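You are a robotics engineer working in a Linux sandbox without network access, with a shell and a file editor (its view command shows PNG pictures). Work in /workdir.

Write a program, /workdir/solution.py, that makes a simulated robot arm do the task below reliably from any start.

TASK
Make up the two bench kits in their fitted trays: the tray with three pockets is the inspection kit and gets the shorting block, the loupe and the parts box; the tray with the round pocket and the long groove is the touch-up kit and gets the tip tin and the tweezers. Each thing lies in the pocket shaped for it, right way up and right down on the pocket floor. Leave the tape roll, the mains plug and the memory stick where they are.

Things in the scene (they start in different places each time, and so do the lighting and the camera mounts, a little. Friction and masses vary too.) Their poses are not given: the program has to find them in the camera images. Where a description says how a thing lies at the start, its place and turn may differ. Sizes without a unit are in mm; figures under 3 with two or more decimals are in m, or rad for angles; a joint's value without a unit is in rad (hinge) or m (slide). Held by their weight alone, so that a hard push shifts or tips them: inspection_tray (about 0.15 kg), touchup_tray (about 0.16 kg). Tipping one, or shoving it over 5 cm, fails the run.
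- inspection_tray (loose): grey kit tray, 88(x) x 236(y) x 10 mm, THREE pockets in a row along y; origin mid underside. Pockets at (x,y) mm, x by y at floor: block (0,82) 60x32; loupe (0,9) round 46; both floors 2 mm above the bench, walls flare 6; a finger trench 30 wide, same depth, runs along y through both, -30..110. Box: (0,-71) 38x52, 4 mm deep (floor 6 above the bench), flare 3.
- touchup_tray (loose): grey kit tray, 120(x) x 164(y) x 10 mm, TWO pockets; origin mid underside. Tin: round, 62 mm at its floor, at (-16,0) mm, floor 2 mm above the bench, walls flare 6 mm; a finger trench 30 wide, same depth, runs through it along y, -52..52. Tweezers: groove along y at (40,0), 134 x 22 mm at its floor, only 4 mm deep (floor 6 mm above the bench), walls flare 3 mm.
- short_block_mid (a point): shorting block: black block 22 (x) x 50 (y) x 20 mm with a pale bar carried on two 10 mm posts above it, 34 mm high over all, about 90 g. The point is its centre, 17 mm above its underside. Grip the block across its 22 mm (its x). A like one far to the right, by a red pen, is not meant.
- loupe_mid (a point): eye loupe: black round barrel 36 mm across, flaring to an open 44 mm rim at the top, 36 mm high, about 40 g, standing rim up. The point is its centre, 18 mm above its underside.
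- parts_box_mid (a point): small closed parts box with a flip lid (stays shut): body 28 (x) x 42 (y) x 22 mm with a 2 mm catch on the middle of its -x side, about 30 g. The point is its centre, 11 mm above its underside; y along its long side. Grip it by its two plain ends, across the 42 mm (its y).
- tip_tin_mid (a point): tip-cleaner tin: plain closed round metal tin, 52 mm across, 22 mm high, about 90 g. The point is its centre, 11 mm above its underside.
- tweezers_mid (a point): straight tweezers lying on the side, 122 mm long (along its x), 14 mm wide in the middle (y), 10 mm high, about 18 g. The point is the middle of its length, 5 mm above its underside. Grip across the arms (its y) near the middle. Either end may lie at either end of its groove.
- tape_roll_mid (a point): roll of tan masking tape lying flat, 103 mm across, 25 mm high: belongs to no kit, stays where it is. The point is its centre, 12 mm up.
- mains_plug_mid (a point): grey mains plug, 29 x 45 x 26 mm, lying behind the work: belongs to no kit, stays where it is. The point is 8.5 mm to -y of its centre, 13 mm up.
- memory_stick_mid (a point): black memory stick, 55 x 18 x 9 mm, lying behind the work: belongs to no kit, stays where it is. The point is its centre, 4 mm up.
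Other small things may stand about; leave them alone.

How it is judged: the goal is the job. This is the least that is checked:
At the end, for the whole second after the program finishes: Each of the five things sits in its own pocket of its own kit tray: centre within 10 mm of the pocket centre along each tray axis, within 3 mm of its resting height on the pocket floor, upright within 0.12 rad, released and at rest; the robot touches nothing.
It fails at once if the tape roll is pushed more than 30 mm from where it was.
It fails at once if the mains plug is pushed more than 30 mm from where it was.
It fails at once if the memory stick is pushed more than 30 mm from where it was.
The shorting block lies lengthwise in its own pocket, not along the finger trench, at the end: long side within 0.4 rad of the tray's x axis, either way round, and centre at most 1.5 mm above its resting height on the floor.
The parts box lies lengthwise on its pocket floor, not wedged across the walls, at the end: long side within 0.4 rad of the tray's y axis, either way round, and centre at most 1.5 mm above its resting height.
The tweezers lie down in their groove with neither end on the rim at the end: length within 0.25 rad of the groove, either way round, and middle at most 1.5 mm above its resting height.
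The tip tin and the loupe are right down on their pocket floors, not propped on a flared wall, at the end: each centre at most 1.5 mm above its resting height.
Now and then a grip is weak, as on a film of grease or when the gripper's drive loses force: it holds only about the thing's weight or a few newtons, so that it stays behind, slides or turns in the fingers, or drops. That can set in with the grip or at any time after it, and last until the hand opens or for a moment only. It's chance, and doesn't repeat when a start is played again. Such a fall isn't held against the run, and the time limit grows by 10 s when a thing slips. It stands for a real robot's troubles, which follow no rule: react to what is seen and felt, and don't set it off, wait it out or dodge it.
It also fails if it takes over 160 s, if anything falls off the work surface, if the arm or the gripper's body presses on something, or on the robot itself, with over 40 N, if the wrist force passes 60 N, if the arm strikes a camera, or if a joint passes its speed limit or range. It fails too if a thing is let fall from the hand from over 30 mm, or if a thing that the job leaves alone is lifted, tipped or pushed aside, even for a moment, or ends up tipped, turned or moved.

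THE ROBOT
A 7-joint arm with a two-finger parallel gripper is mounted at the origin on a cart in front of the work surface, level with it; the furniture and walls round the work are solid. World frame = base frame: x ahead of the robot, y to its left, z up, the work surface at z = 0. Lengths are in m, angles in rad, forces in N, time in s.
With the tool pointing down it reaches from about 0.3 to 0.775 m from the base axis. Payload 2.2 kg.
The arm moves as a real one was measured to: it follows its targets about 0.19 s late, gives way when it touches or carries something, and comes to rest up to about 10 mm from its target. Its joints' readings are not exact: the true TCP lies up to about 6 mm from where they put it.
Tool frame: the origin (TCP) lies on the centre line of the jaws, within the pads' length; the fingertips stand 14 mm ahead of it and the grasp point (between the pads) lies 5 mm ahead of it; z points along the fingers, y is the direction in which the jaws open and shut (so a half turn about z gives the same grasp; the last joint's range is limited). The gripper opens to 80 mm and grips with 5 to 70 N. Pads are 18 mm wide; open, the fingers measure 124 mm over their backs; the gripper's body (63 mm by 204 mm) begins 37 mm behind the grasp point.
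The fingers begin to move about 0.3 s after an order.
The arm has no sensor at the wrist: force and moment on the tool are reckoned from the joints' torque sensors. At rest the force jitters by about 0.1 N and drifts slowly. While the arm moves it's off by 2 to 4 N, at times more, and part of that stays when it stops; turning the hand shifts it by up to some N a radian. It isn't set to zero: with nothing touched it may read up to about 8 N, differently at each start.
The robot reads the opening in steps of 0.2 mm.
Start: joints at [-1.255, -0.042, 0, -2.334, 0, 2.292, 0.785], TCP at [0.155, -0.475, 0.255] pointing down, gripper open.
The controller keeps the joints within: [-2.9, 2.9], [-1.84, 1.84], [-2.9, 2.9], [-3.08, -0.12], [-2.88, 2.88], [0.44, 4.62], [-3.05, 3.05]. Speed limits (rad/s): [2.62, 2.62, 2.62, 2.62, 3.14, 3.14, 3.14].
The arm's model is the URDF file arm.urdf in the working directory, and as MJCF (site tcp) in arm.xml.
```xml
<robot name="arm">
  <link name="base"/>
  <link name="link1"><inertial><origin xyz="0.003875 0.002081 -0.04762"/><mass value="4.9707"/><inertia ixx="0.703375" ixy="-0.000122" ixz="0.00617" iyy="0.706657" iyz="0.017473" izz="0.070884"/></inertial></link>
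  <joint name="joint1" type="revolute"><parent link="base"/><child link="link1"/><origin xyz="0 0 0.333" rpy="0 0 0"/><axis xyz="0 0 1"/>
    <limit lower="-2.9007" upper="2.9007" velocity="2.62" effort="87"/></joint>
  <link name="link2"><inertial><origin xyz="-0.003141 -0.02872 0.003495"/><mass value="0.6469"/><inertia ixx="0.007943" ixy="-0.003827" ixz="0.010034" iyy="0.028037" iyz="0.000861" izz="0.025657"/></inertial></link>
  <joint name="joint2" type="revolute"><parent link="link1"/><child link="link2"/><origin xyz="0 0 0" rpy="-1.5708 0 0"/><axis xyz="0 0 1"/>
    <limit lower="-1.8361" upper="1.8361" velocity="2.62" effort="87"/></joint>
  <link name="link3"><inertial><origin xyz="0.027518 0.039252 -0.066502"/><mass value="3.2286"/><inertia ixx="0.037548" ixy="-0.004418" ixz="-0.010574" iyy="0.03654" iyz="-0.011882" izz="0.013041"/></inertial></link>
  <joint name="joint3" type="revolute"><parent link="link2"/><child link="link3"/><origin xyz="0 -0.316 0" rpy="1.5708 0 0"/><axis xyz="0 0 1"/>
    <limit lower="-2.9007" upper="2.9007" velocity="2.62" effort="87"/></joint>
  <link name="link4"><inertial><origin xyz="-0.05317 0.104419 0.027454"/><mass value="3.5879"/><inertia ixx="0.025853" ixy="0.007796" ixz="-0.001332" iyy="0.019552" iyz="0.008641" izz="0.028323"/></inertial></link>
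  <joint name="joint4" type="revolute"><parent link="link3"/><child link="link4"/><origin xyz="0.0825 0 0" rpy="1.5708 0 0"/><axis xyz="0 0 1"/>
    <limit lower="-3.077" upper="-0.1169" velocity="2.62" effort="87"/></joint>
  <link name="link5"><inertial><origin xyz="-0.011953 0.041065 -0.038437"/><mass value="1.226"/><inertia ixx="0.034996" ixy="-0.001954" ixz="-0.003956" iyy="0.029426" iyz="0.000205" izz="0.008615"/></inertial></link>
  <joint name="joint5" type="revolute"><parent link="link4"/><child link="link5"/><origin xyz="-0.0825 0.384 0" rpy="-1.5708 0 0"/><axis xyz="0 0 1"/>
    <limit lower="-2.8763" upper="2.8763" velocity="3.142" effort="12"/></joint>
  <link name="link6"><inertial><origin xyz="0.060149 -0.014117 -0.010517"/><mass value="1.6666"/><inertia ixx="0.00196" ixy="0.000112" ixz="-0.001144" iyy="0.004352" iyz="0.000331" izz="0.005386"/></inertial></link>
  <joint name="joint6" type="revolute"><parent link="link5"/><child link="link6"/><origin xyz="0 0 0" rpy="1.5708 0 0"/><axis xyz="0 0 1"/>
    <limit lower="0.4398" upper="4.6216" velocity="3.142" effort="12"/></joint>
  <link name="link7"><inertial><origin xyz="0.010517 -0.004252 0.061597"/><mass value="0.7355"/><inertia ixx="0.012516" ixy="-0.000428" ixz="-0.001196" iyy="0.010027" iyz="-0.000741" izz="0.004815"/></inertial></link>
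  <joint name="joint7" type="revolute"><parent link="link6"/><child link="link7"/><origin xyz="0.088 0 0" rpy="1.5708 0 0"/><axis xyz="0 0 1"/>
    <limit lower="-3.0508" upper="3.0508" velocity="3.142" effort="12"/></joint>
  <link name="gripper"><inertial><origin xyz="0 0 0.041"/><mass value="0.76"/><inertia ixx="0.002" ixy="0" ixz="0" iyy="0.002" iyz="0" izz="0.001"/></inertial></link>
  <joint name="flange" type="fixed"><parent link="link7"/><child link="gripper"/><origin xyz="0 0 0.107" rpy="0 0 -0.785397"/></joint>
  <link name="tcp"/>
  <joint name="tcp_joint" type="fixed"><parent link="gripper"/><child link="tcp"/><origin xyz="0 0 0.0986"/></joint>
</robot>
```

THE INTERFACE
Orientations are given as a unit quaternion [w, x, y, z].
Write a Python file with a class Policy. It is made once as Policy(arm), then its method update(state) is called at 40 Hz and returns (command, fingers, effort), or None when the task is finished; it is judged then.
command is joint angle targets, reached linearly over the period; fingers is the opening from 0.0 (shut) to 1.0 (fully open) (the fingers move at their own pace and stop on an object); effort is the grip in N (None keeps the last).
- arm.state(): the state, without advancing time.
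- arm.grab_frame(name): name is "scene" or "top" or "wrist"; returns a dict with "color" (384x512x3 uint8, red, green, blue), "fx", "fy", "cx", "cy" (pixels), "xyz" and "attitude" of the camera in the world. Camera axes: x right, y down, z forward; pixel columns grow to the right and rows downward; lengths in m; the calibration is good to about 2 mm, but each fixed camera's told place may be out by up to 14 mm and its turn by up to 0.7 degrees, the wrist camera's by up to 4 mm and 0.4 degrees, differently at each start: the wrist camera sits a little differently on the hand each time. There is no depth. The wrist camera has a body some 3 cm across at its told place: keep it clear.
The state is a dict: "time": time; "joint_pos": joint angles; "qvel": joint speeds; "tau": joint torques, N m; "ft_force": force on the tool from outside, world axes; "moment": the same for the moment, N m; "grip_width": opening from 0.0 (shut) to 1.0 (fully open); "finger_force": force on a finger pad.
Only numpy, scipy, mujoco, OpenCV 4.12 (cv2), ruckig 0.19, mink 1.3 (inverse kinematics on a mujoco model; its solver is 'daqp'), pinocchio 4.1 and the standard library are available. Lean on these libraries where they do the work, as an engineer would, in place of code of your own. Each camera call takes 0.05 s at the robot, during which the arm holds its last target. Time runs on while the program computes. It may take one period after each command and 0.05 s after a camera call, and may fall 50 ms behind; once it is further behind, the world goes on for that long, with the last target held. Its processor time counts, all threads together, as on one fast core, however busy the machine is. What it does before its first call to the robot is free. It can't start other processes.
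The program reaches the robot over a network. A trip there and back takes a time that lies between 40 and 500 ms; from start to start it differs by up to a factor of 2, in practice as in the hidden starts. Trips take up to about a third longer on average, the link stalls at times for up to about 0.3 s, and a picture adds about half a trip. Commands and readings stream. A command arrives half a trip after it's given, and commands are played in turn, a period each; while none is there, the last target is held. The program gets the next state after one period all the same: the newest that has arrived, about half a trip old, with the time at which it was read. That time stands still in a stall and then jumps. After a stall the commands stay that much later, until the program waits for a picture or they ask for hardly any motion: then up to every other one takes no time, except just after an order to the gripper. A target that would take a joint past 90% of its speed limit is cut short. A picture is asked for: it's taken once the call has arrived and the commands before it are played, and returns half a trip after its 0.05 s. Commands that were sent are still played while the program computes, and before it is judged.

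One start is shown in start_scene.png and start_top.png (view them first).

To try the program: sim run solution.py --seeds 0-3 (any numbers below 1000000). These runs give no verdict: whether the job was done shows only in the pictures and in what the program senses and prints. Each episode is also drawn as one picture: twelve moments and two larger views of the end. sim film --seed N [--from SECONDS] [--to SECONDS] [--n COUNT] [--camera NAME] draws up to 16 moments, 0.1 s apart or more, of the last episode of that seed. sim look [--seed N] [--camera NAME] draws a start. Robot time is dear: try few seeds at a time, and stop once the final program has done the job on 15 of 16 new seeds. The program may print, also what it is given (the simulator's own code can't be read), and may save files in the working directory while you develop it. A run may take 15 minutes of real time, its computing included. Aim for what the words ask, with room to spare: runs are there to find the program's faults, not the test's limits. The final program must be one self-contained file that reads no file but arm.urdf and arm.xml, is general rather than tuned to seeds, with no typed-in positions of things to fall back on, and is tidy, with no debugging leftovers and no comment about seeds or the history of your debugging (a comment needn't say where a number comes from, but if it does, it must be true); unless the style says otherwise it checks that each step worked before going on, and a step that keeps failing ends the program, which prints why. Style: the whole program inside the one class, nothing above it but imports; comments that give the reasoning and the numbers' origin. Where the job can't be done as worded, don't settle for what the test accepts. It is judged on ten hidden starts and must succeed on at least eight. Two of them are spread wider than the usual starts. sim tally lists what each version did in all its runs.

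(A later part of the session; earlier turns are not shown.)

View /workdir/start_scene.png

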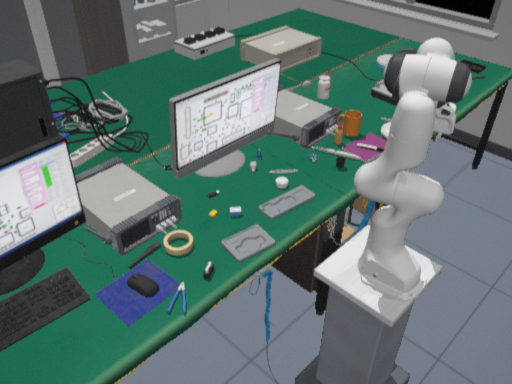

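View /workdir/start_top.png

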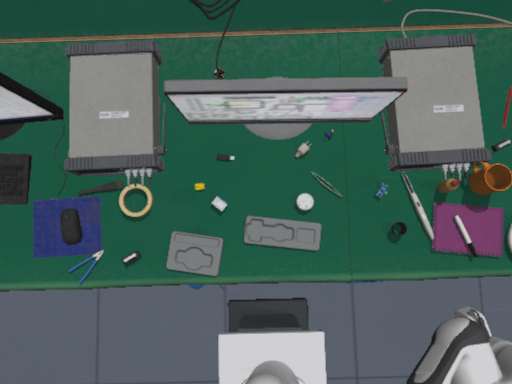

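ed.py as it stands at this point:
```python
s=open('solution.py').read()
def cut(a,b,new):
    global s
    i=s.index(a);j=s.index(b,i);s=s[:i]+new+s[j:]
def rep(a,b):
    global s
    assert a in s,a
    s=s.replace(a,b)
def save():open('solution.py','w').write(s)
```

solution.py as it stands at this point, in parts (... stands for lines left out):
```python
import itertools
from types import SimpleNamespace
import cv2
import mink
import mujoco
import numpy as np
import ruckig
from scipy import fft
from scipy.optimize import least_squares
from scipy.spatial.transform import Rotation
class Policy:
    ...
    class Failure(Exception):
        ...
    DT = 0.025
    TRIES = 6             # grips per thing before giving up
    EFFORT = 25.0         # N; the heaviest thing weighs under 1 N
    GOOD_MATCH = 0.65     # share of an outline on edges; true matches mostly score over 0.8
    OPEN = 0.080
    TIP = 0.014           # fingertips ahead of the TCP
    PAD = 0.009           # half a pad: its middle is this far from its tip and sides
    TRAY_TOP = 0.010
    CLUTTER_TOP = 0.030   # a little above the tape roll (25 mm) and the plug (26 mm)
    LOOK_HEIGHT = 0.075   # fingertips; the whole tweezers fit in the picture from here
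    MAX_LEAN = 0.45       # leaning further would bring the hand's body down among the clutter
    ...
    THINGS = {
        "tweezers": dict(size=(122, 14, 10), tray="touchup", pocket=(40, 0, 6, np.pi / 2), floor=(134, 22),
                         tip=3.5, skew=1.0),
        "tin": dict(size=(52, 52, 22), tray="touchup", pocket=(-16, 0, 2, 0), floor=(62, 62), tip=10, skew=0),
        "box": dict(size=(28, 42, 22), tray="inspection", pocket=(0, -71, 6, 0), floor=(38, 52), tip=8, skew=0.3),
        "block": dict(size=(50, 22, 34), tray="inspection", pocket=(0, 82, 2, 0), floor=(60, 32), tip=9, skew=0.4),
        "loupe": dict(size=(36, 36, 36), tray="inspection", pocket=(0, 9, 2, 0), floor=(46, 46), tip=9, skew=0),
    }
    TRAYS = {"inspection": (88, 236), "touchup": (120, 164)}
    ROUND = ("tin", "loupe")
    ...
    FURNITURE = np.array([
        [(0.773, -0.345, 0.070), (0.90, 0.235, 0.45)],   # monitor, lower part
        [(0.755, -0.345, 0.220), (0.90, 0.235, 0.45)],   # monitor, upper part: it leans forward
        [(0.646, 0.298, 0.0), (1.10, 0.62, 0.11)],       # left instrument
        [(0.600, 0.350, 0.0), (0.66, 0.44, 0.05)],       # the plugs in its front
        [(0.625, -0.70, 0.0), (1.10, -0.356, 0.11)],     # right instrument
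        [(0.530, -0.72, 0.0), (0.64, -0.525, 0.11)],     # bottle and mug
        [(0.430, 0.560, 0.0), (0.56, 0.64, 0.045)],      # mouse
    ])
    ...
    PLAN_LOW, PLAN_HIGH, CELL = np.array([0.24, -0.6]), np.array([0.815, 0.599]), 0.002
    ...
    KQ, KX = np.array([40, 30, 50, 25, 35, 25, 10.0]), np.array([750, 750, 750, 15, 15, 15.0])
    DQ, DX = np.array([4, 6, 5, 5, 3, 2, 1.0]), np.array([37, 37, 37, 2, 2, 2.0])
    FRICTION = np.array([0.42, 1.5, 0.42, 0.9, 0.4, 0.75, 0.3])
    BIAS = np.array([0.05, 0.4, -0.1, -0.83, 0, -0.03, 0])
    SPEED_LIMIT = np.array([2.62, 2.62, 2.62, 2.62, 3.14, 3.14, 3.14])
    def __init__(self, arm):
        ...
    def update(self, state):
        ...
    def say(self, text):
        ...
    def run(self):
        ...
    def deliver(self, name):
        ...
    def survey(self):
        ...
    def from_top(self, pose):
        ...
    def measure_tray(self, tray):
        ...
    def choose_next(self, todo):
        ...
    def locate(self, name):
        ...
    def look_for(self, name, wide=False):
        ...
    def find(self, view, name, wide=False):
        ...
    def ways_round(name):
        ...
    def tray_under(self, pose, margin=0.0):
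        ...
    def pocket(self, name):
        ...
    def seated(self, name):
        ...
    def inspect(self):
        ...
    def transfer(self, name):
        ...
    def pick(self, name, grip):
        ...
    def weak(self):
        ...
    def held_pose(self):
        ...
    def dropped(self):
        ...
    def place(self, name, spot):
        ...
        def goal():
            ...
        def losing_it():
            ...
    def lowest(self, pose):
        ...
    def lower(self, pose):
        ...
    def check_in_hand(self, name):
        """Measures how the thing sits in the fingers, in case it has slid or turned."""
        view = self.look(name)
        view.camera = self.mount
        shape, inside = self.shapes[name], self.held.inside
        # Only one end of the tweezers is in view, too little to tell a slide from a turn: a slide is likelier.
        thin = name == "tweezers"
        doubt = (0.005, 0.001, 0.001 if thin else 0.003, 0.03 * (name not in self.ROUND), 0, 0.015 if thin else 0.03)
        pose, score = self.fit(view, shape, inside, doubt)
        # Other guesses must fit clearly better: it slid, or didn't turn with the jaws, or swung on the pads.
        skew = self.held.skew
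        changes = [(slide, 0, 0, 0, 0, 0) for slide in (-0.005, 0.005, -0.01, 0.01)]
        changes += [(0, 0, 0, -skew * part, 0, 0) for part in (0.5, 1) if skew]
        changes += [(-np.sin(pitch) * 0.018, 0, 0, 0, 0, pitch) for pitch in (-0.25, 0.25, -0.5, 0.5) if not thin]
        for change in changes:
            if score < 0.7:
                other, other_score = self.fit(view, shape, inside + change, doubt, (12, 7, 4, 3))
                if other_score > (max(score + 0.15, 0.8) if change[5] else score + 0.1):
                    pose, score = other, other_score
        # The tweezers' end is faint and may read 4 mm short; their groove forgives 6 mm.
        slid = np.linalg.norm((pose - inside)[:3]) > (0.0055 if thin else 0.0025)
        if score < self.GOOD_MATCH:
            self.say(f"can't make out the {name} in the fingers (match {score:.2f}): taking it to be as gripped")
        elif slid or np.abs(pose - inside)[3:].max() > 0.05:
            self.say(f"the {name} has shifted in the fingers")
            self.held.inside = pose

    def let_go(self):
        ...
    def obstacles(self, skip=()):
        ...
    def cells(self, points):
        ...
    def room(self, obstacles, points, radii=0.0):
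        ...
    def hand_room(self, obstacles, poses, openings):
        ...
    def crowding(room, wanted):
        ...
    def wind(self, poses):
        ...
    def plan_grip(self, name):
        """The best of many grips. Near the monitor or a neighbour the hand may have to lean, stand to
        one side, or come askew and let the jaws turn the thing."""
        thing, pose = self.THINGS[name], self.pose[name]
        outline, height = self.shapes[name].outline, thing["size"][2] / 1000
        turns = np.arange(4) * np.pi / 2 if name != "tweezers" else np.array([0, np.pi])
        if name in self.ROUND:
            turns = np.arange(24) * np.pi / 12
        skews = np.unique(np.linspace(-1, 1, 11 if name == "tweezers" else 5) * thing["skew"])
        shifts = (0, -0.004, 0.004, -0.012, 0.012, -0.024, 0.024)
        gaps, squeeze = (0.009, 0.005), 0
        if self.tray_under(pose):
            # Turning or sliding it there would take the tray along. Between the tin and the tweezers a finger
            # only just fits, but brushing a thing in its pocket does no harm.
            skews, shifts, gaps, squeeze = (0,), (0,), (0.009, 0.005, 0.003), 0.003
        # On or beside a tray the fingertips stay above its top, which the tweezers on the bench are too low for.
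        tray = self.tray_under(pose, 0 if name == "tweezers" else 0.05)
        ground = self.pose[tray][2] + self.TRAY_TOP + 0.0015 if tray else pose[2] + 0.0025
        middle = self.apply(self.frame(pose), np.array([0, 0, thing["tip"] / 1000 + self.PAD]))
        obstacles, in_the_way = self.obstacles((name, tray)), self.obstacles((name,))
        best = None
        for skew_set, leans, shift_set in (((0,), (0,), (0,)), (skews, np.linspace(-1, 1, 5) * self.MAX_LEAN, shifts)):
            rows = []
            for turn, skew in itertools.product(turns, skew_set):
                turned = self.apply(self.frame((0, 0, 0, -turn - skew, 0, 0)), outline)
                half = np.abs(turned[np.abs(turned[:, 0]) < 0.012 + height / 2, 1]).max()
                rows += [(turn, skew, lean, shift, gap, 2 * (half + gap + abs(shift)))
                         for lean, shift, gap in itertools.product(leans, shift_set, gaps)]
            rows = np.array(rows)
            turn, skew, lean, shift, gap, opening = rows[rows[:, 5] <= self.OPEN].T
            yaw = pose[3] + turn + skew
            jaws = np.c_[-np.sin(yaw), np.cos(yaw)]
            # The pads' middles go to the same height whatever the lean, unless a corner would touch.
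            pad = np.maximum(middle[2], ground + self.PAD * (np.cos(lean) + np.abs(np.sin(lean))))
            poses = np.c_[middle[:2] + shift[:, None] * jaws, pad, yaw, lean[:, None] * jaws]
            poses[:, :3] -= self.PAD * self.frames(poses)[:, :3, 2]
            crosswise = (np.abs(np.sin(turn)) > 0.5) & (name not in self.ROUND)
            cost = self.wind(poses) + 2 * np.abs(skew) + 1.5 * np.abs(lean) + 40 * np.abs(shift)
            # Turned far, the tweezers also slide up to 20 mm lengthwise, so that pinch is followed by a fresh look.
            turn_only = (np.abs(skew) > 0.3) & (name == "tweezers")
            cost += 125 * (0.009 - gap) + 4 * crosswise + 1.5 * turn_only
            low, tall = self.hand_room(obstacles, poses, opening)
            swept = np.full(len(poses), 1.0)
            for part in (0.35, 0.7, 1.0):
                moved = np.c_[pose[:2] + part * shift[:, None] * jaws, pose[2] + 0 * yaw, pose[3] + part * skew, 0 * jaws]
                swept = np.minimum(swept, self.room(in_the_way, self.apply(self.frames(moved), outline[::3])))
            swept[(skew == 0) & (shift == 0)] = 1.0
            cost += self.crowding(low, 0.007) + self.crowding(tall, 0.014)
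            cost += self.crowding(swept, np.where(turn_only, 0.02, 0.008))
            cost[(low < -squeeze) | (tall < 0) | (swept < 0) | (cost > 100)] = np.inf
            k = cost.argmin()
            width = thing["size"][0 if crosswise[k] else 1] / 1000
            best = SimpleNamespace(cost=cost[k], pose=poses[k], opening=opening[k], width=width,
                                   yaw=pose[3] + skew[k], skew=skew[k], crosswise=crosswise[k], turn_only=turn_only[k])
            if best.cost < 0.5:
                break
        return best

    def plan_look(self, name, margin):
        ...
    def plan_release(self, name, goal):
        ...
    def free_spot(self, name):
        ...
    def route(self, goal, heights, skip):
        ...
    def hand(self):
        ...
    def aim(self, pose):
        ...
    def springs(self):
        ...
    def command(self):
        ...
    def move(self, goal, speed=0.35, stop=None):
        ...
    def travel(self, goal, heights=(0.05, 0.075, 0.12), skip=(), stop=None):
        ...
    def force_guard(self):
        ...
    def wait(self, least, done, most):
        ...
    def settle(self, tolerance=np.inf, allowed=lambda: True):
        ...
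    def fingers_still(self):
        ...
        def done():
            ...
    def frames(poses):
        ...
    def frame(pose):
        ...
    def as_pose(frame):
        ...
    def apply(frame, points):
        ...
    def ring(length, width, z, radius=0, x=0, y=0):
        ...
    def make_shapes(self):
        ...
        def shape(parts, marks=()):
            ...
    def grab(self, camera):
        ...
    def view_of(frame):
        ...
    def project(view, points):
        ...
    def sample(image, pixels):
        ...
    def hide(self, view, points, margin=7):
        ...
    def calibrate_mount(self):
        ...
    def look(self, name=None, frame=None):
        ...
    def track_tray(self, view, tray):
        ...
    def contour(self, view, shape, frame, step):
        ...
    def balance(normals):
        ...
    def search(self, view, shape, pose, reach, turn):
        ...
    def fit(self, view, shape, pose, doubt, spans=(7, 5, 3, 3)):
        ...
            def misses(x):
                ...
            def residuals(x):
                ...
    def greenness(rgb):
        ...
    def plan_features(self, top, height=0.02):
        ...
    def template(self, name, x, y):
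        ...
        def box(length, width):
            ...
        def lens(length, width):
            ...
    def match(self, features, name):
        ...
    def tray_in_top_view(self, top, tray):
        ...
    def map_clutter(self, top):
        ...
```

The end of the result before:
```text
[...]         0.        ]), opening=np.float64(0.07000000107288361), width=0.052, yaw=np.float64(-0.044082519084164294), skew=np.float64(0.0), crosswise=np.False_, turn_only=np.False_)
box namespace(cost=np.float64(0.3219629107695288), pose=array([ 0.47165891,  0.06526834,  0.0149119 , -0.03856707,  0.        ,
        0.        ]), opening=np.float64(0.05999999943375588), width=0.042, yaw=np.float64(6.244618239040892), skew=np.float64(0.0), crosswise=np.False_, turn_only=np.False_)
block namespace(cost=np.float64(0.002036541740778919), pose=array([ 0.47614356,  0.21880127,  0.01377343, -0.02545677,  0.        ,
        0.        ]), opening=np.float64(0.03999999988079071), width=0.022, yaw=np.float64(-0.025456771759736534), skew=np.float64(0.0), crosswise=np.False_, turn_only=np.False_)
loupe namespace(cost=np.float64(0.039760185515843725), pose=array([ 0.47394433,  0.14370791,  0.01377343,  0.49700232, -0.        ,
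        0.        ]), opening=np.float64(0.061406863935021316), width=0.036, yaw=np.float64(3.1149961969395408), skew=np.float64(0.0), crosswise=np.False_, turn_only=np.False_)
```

```bash
cd /workdir && python - <<'E'
from ed import *
rep('''        # The tweezers' end is faint and may read 4 mm short; their groove forgives 6 mm.
        slid = np.linalg.norm((pose - inside)[:3]) > (0.0055 if thin else 0.0025)
''','''        # From so near the fit can be 4 mm out along the line of sight; the pockets forgive 5 mm.
        slid = np.linalg.norm((pose - inside)[:3]) > 0.0045
''')
rep('''        gaps, squeeze = (0.009, 0.005), 0
''','''        leans, gaps, squeeze = np.linspace(-1, 1, 5) * self.MAX_LEAN, (0.009, 0.005), 0
''')
rep('''            skews, shifts, gaps, squeeze = (0,), (0,), (0.009, 0.005, 0.003), 0.003
''','''            skews, shifts, leans, gaps, squeeze = (0,), (0,), (0,), (0.009, 0.005, 0.003), 0.003
''')
rep("for skew_set, leans, shift_set in (((0,), (0,), (0,)), (skews, np.linspace(-1, 1, 5) * self.MAX_LEAN, shifts)):","for skew_set, lean_set, shift_set in (((0,), (0,), (0,)), (skews, leans, shifts)):")
rep("itertools.product(leans, shift_set, gaps)","itertools.product(lean_set, shift_set, gaps)")
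save()
E
rm runs/*; sim run dev.py --seeds 8,10,31,34 2>&1 | tail -80
```

```text
seed 8: ran (108.01 s, 6.72 s of it while the program computed)
  peaks (forces smoothed over 0.04 s; joint_speed as a share of its limit): {'wrist_N': 4.69, 'joint_speed': 0.57}
  printed:
      20.6 s  tweezers seated
      30.3 s  can't make out the tin in the fingers (match 0.60): taking it to be as gripped
      35.6 s  tin not seen where expected (match 0.63)
      36.3 s  tin not seen where expected (match 0.63)
      42.6 s  tin not seen where expected (match 0.24)
      45.2 s  tin not seen where expected (match 0.15)
      47.0 s  tin not seen where expected (match 0.13)
      47.0 s  can't find the tin the right way up; leaving it until last
      60.3 s  block seated
      74.0 s  loupe seated
      88.0 s  the box has shifted in the fingers
      93.7 s  box seated
      96.0 s  tin not seen where expected (match 0.62)
      97.4 s  tin not seen where expected (match 0.63)
     102.8 s  tin not seen where expected (match 0.03)
     104.7 s  tin not seen where expected (match 0.14)
     106.4 s  tin not seen where expected (match 0.08)
     106.4 s  giving up: can't find the tin the right way up
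    log 5613 delay 0.28
seed 10: ran (100.46 s, 6.03 s of it while the program computed)
  peaks (forces smoothed over 0.04 s; joint_speed as a share of its limit): {'wrist_N': 7.22, 'joint_speed': 0.52}
  printed:
      19.4 s  tweezers seated
      27.7 s  can't make out the tin in the fingers (match 0.54): taking it to be as gripped
      32.6 s  tin seated
      47.0 s  loupe seated
      56.6 s  can't make out the block in the fingers (match 0.64): taking it to be as gripped
      62.2 s  block seated
      68.8 s  no room to grip the box properly here: moving it to a free spot first
      79.7 s  weak grip on the box: putting it back to grip it afresh
      93.0 s  box seated
      98.7 s  both kits are complete
    log 5832 delay 0.23
seed 31: ran (100.37 s, 6.11 s of it while the program computed)
  peaks (forces smoothed over 0.04 s; joint_speed as a share of its limit): {'wrist_N': 8.85, 'joint_speed': 0.59}
  printed:
      19.4 s  tweezers seated
      30.1 s  can't make out the tin in the fingers (match 0.57): taking it to be as gripped
      35.3 s  tin seated
      50.5 s  block seated
      64.2 s  loupe seated
      73.1 s  no room to grip the box properly here: moving it to a free spot first
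      76.2 s  the box has shifted in the fingers
      93.9 s  box seated
      98.4 s  both kits are complete
    log 4228 delay 0.28
seed 34: ran (109.73 s, 7.67 s of it while the program computed)
  peaks (forces smoothed over 0.04 s; joint_speed as a share of its limit): {'wrist_N': 5.27, 'joint_speed': 0.58}
  printed:
      19.5 s  tweezers seated
      28.7 s  can't make out the tin in the fingers (match 0.52): taking it to be as gripped
      33.6 s  tin not seen where expected (match 0.59)
      36.9 s  tin not seen where expected (match 0.55)
      44.7 s  tin not seen where expected (match 0.19)
      46.6 s  tin not seen where expected (match 0.20)
      48.3 s  tin not seen where expected (match 0.15)
      48.3 s  can't find the tin the right way up; leaving it until last
      60.4 s  block seated
      75.3 s  loupe seated
      84.6 s  no room to grip the box properly here: moving it to a free spot first
     101.6 s  box seated
     103.5 s  tin seated
     107.4 s  both kits are complete
    log 0131 delay 0.23
seed 8 drawn, picture: /workdir/pics/film_22_8.png
seed 10 drawn, picture: /workdir/pics/film_22_10.png
seed 31 drawn, picture: /workdir/pics/film_22_31.png
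seed 34 drawn, picture: /workdir/pics/film_22_34.png
4 run
```

View /workdir/pics/film_22_8.png

```bash
cd /workdir && cp runs/*.pkl old/; Q=.82 python replay.py 'old/*.pkl' tin | grep -v held; for k in 5613 5832 4228 0131; do echo; grep -v "  fit" runs/$k.txt | grep -i box; done
```

View /workdir/m.png

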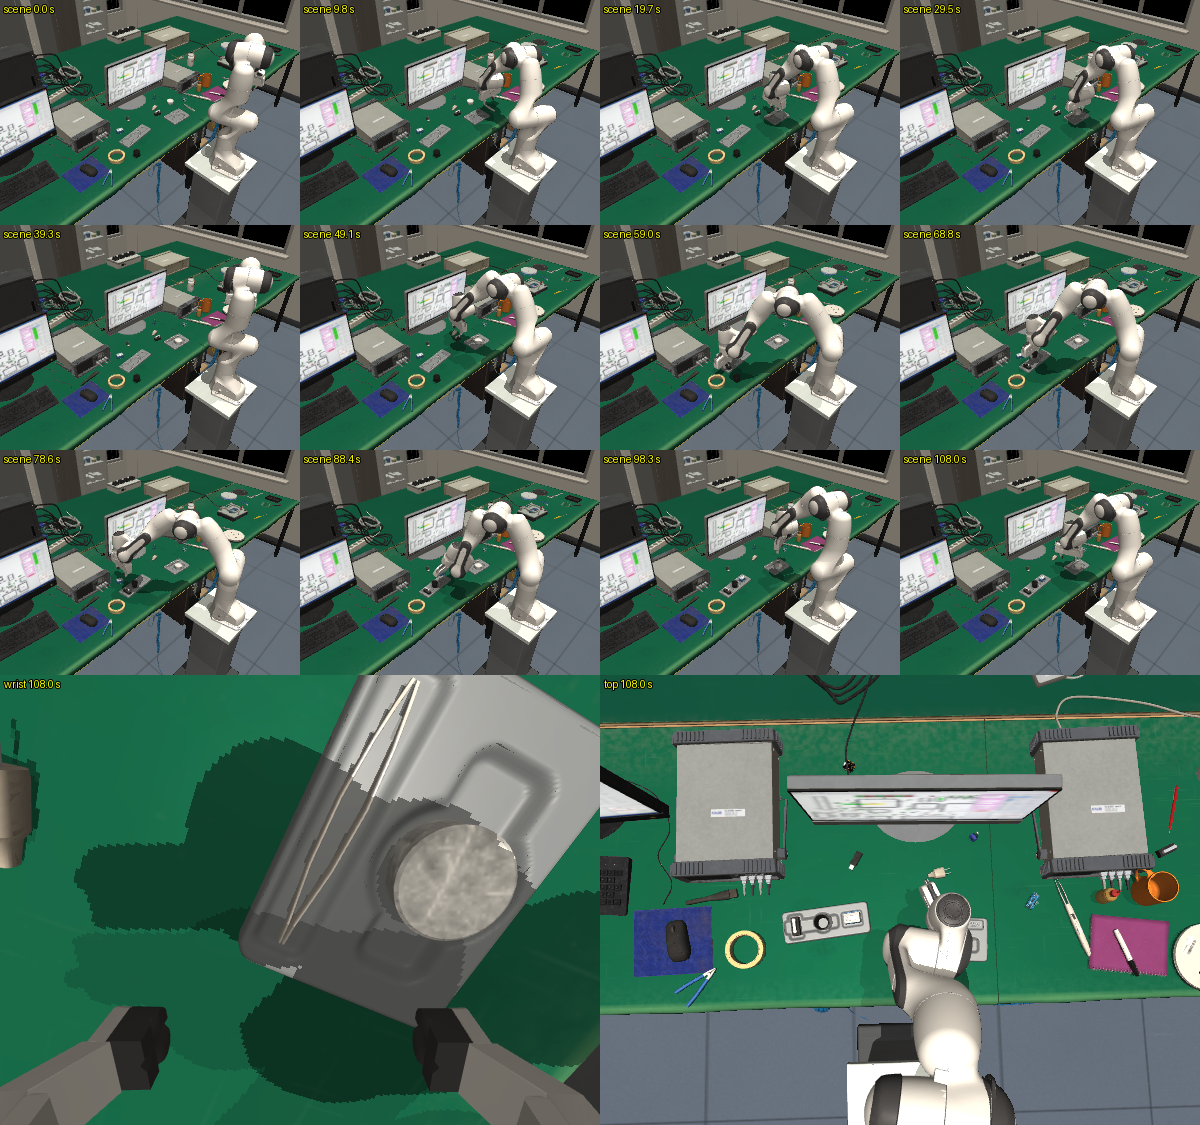

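```text
0131 8 tin 0.77 [  685.2   128.7     2.2 -1570.8     0.      0. ] 0.36
  28.7 s  can't make out the tin in the fingers (match 0.52): taking it to be as gripped
0131 10 tin 0.59 (array([   -0.1,     0.5,    -0.9, -3140.3,    -0. ,     0. ]), np.True_) 0.57
0131 11 tin 0.72 (array([   -2.1,     0.6,     1.7, -3138.8,    -0. ,     0. ]), np.True_) 0.95
0131 12 tin 0.55 (array([   -2.9,     0.6,     2.5, -3140.2,    -0. ,     0. ]), np.True_) 0.5
0131 14 tin 0.2 [  716.   -130.4     2.5 -1570.8     0.      0. ] 0.27
0131 15 tin 0.13 [  430.8   -76.7     2.7 -1570.8     0.      0. ] 0.36
0131 16 tin 0.18 [  501.4  -166.2     2.8 -1570.8     0.      0. ] 0.44
0131 28 tin 0.75 (array([   -0. ,     0.7,     2.1, -3137.1,    -0. ,     0. ]), np.True_) 0.41
0131 29 tin 0.89 (array([   -0.3,     0.7,     2.6, -3137.7,    -0. ,     0. ]), np.True_) 0.18
1194 8 tin 0.77 [  430.3   399.5    -0.2 -1570.8     0.      0. ] 0.18
1194 10 tin 0.75 (array([   0.8,   -0.3,   -0.7, -517.5,   -0. ,    0. ]), np.True_) 0.36
1194 21 tin 0.92 (array([   2.6,   -0.8,    2.5, -517.8,   -0. ,    0. ]), np.True_) 0.2
1194 24 tin 0.88 (array([   2.7,   -0.8,    2.6, -517.9,   -0. ,    0. ]), np.True_) 0.2
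2311 5 tin 0.82 [  556.8   214.6     2.1 -1570.8     0.      0. ] 0.27
2311 7 tin 0.64 (array([ 1.3,  0.1,  1.4,  1. , -0. ,  0. ]), np.True_) 0.55
2311 22 tin 0.76 (array([ 1. ,  0.2,  2.2, -1.1, -0. ,  0. ]), np.True_) 0.37
2570 8 tin 0.81 [  372.3  -324.6    -0.8 -1570.8     0.      0. ] 0.28
2570 9 tin 0.81 [  368.1  -324.1    -0.9 -1570.5     0.      0. ] 0.29
2570 11 tin 0.82 (array([ 2.3,  0.8,  1.8,  0.4, -0. ,  0. ]), np.True_) 0.18
2570 23 tin 0.77 (array([ 1.8,  0.8,  2.1,  0.7, -0. ,  0. ]), np.True_) 0.37
4228 8 tin 0.77 [  640.1  -250.4     2.2 -1570.8     0.      0. ] 0.17
  30.1 s  can't make out the tin in the fingers (match 0.57): taking it to be as gripped
4228 10 tin 0.76 (array([  -0.5,    0.2,   -0.9, 3140.6,   -0. ,    0. ]), np.True_) 0.37
4228 23 tin 0.85 (array([  -1.2,    0.4,    1.3, 3139.5,   -0. ,    0. ]), np.True_) 0.2
4573 8 tin 0.78 [  527.8   279.7     1.9 -1570.8     0.      0. ] 0.21
  28.0 s  can't make out the tin in the fingers (match 0.61): taking it to be as gripped
4573 10 tin 0.76 (array([ 2.1,  0. ,  1.7, -0.2, -0. ,  0. ]), np.True_) 0.28
4573 21 tin 0.81 (array([ 1.8,  0.1,  2.1,  0.1, -0. ,  0. ]), np.True_) 0.17
5368 5 tin 0.81 [  395.3   372.1     1.9 -1570.8     0.      0. ] 0.17
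5368 7 tin 0.71 (array([ 2.1, -0.3,  1.8,  2.5, -0. ,  0. ]), np.True_) 0.44
5368 21 tin 0.82 (array([ 2. , -0.5,  2.9,  2.1, -0. ,  0. ]), np.True_) 0.19
5613 8 tin 0.78 [  627.6  -250.4     2.1 -1570.8     0.      0. ] 0.18
  30.3 s  can't make out the tin in the fingers (match 0.60): taking it to be as gripped
5613 10 tin 0.63 (array([ 3. ,  0. ,  1.5,  2.7, -0. ,  0. ]), np.True_) 0.32
5613 11 tin 0.63 (array([ 3.1,  0. ,  1.6,  2.9, -0. ,  0. ]), np.True_) 0.31
5613 13 tin 0.26 [  626.    265.9     2.3 -1570.8     0.      0. ] 0.29
5613 14 tin 0.15 [  501.   -220.3     2.3 -1570.8     0.      0. ] 0.5
5613 15 tin 0.13 [  465.2   -96.      4.1 -1570.8     0.      0. ] 0.8
5613 25 tin 0.62 (array([ 2.8,  0.3,  1.6,  1.4, -0. ,  0. ]), np.True_) 0.31
5613 26 tin 0.63 (array([ 2.8,  0.3,  1.8,  2.3, -0. ,  0. ]), np.True_) 0.31
5613 28 tin 0.03 [  504.2  -196.5     2.3 -1570.8     0.      0. ] 0.35
5613 29 tin 0.14 [  426.9   -88.3     3.2 -1570.8     0.      0. ] 0.45
5613 30 tin 0.08 [  511.2  -109.3     2.  -1570.8     0.      0. ] 0.41
5832 8 tin 0.78 [  680.9   -69.9     2.2 -1570.8     0.      0. ] 0.24
  27.7 s  can't make out the tin in the fingers (match 0.54): taking it to be as gripped
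5832 10 tin 0.72 (array([   -3.4,     0.6,     2.2, -3140. ,    -0. ,     0. ]), np.True_) 0.34
5832 24 tin 0.73 (array([   -1.2,     0. ,     2.3, -3136.7,    -0. ,     0. ]), np.True_) 0.39
6547 8 tin 0.78 [  639.8  -192.1     1.8 -1570.8     0.      0. ] 0.18
  31.4 s  can't make out the tin in the fingers (match 0.59): taking it to be as gripped
6547 10 tin 0.74 (array([ 2.5, -0.1,  2. ,  0.9, -0. ,  0. ]), np.True_) 0.24
6547 21 tin 0.88 (array([ 2.1,  0. ,  2.4,  0.4, -0. ,  0. ]), np.True_) 0.17
8709 18 tin 0.81 [  663.    261.6     2.8 -1570.8     0.      0. ] 0.18
8709 20 tin 0.78 (array([ 3.1, -0.1,  1.7,  1.1, -0. ,  0. ]), np.True_) 0.36
8709 21 tin 0.69 (array([ 2.7, -0. ,  2. ,  1. , -0. ,  0. ]), np.True_) 0.38
9932 5 tin 0.81 [  623.8  -133.      2.5 -1570.8     0.      0. ] 0.29
9932 7 tin 0.62 (array([ 0.2,  0.1, -0.3, -0.9, -0. ,  0. ]), np.True_) 0.94
9932 23 tin 0.86 (array([ 1.7,  0. ,  1.8,  0. , -0. ,  0. ]), np.True_) 0.47

  78.2 PICK box 5.7 [ 635.7  263.5   11.3   64.2   28.9 -449.1] skew 0.3 cross False 74
  88.0 >> the box has shifted in the fingers
  93.7 POCKET box [ 1.5 -0.1  1.7 -4.  -0.   0. ] True
  93.7 >> box seated

  64.4 PICK box 5.1 [ 666.5  245.7   11.5  956.7  367.8 -259.3] skew 0.0 cross True 59
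  68.8 >> no room to grip the box properly here: moving it to a free spot first
  76.3 PICK box 0.0 [ 615.   176.6   10.6 2526.6   -0.    -0. ] skew 0.0 cross False 60
  79.7 >> weak grip on the box: putting it back to grip it afresh
  82.4 PICK box 0.0 [ 614.7  176.8   10.4 2519.7   -0.    -0. ] skew 0.0 cross False 60
  93.0 POCKET box [ 0.8 -0.4 -0.1  0.2 -0.   0. ] True
  93.0 >> box seated
  96.3 POCKET box [ 0.3 -1.8 -0.5 -5.8 -0.   0. ] True

  68.6 PICK box 9.0 [  673.9   217.8    10.4 -1251.9  -213.7   -70.5] skew 0.3 cross True 77
  73.1 >> no room to grip the box properly here: moving it to a free spot first
  76.2 >> the box has shifted in the fingers
  82.7 PICK box 0.0 [638.1  25.3  13.9  11.2  -0.    0. ] skew 0.0 cross False 60
  93.9 POCKET box [ 2.3 -1.7  1.7 -0.2 -0.   0. ] True
  93.9 >> box seated
  95.7 POCKET box [  1.5  -2.4   0.2 -16.9  -0.    0. ] True

  77.9 PICK box 4.5 [ 708.9 -138.7   11.1 2697.6  -96.7 -203.2] skew 0.0 cross True 51
  84.6 >> no room to grip the box properly here: moving it to a free spot first
  92.0 PICK box 0.0 [ 638.8  -92.3   10.5 1129.1   -0.     0. ] skew 0.0 cross False 60
 101.6 POCKET box [ 0.4  0.1  0.8 -0.  -0.   0. ] True
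 101.6 >> box seated
 107.4 POCKET box [  -0.2   -0.7    0.1 3136.9   -0.     0. ] True
```

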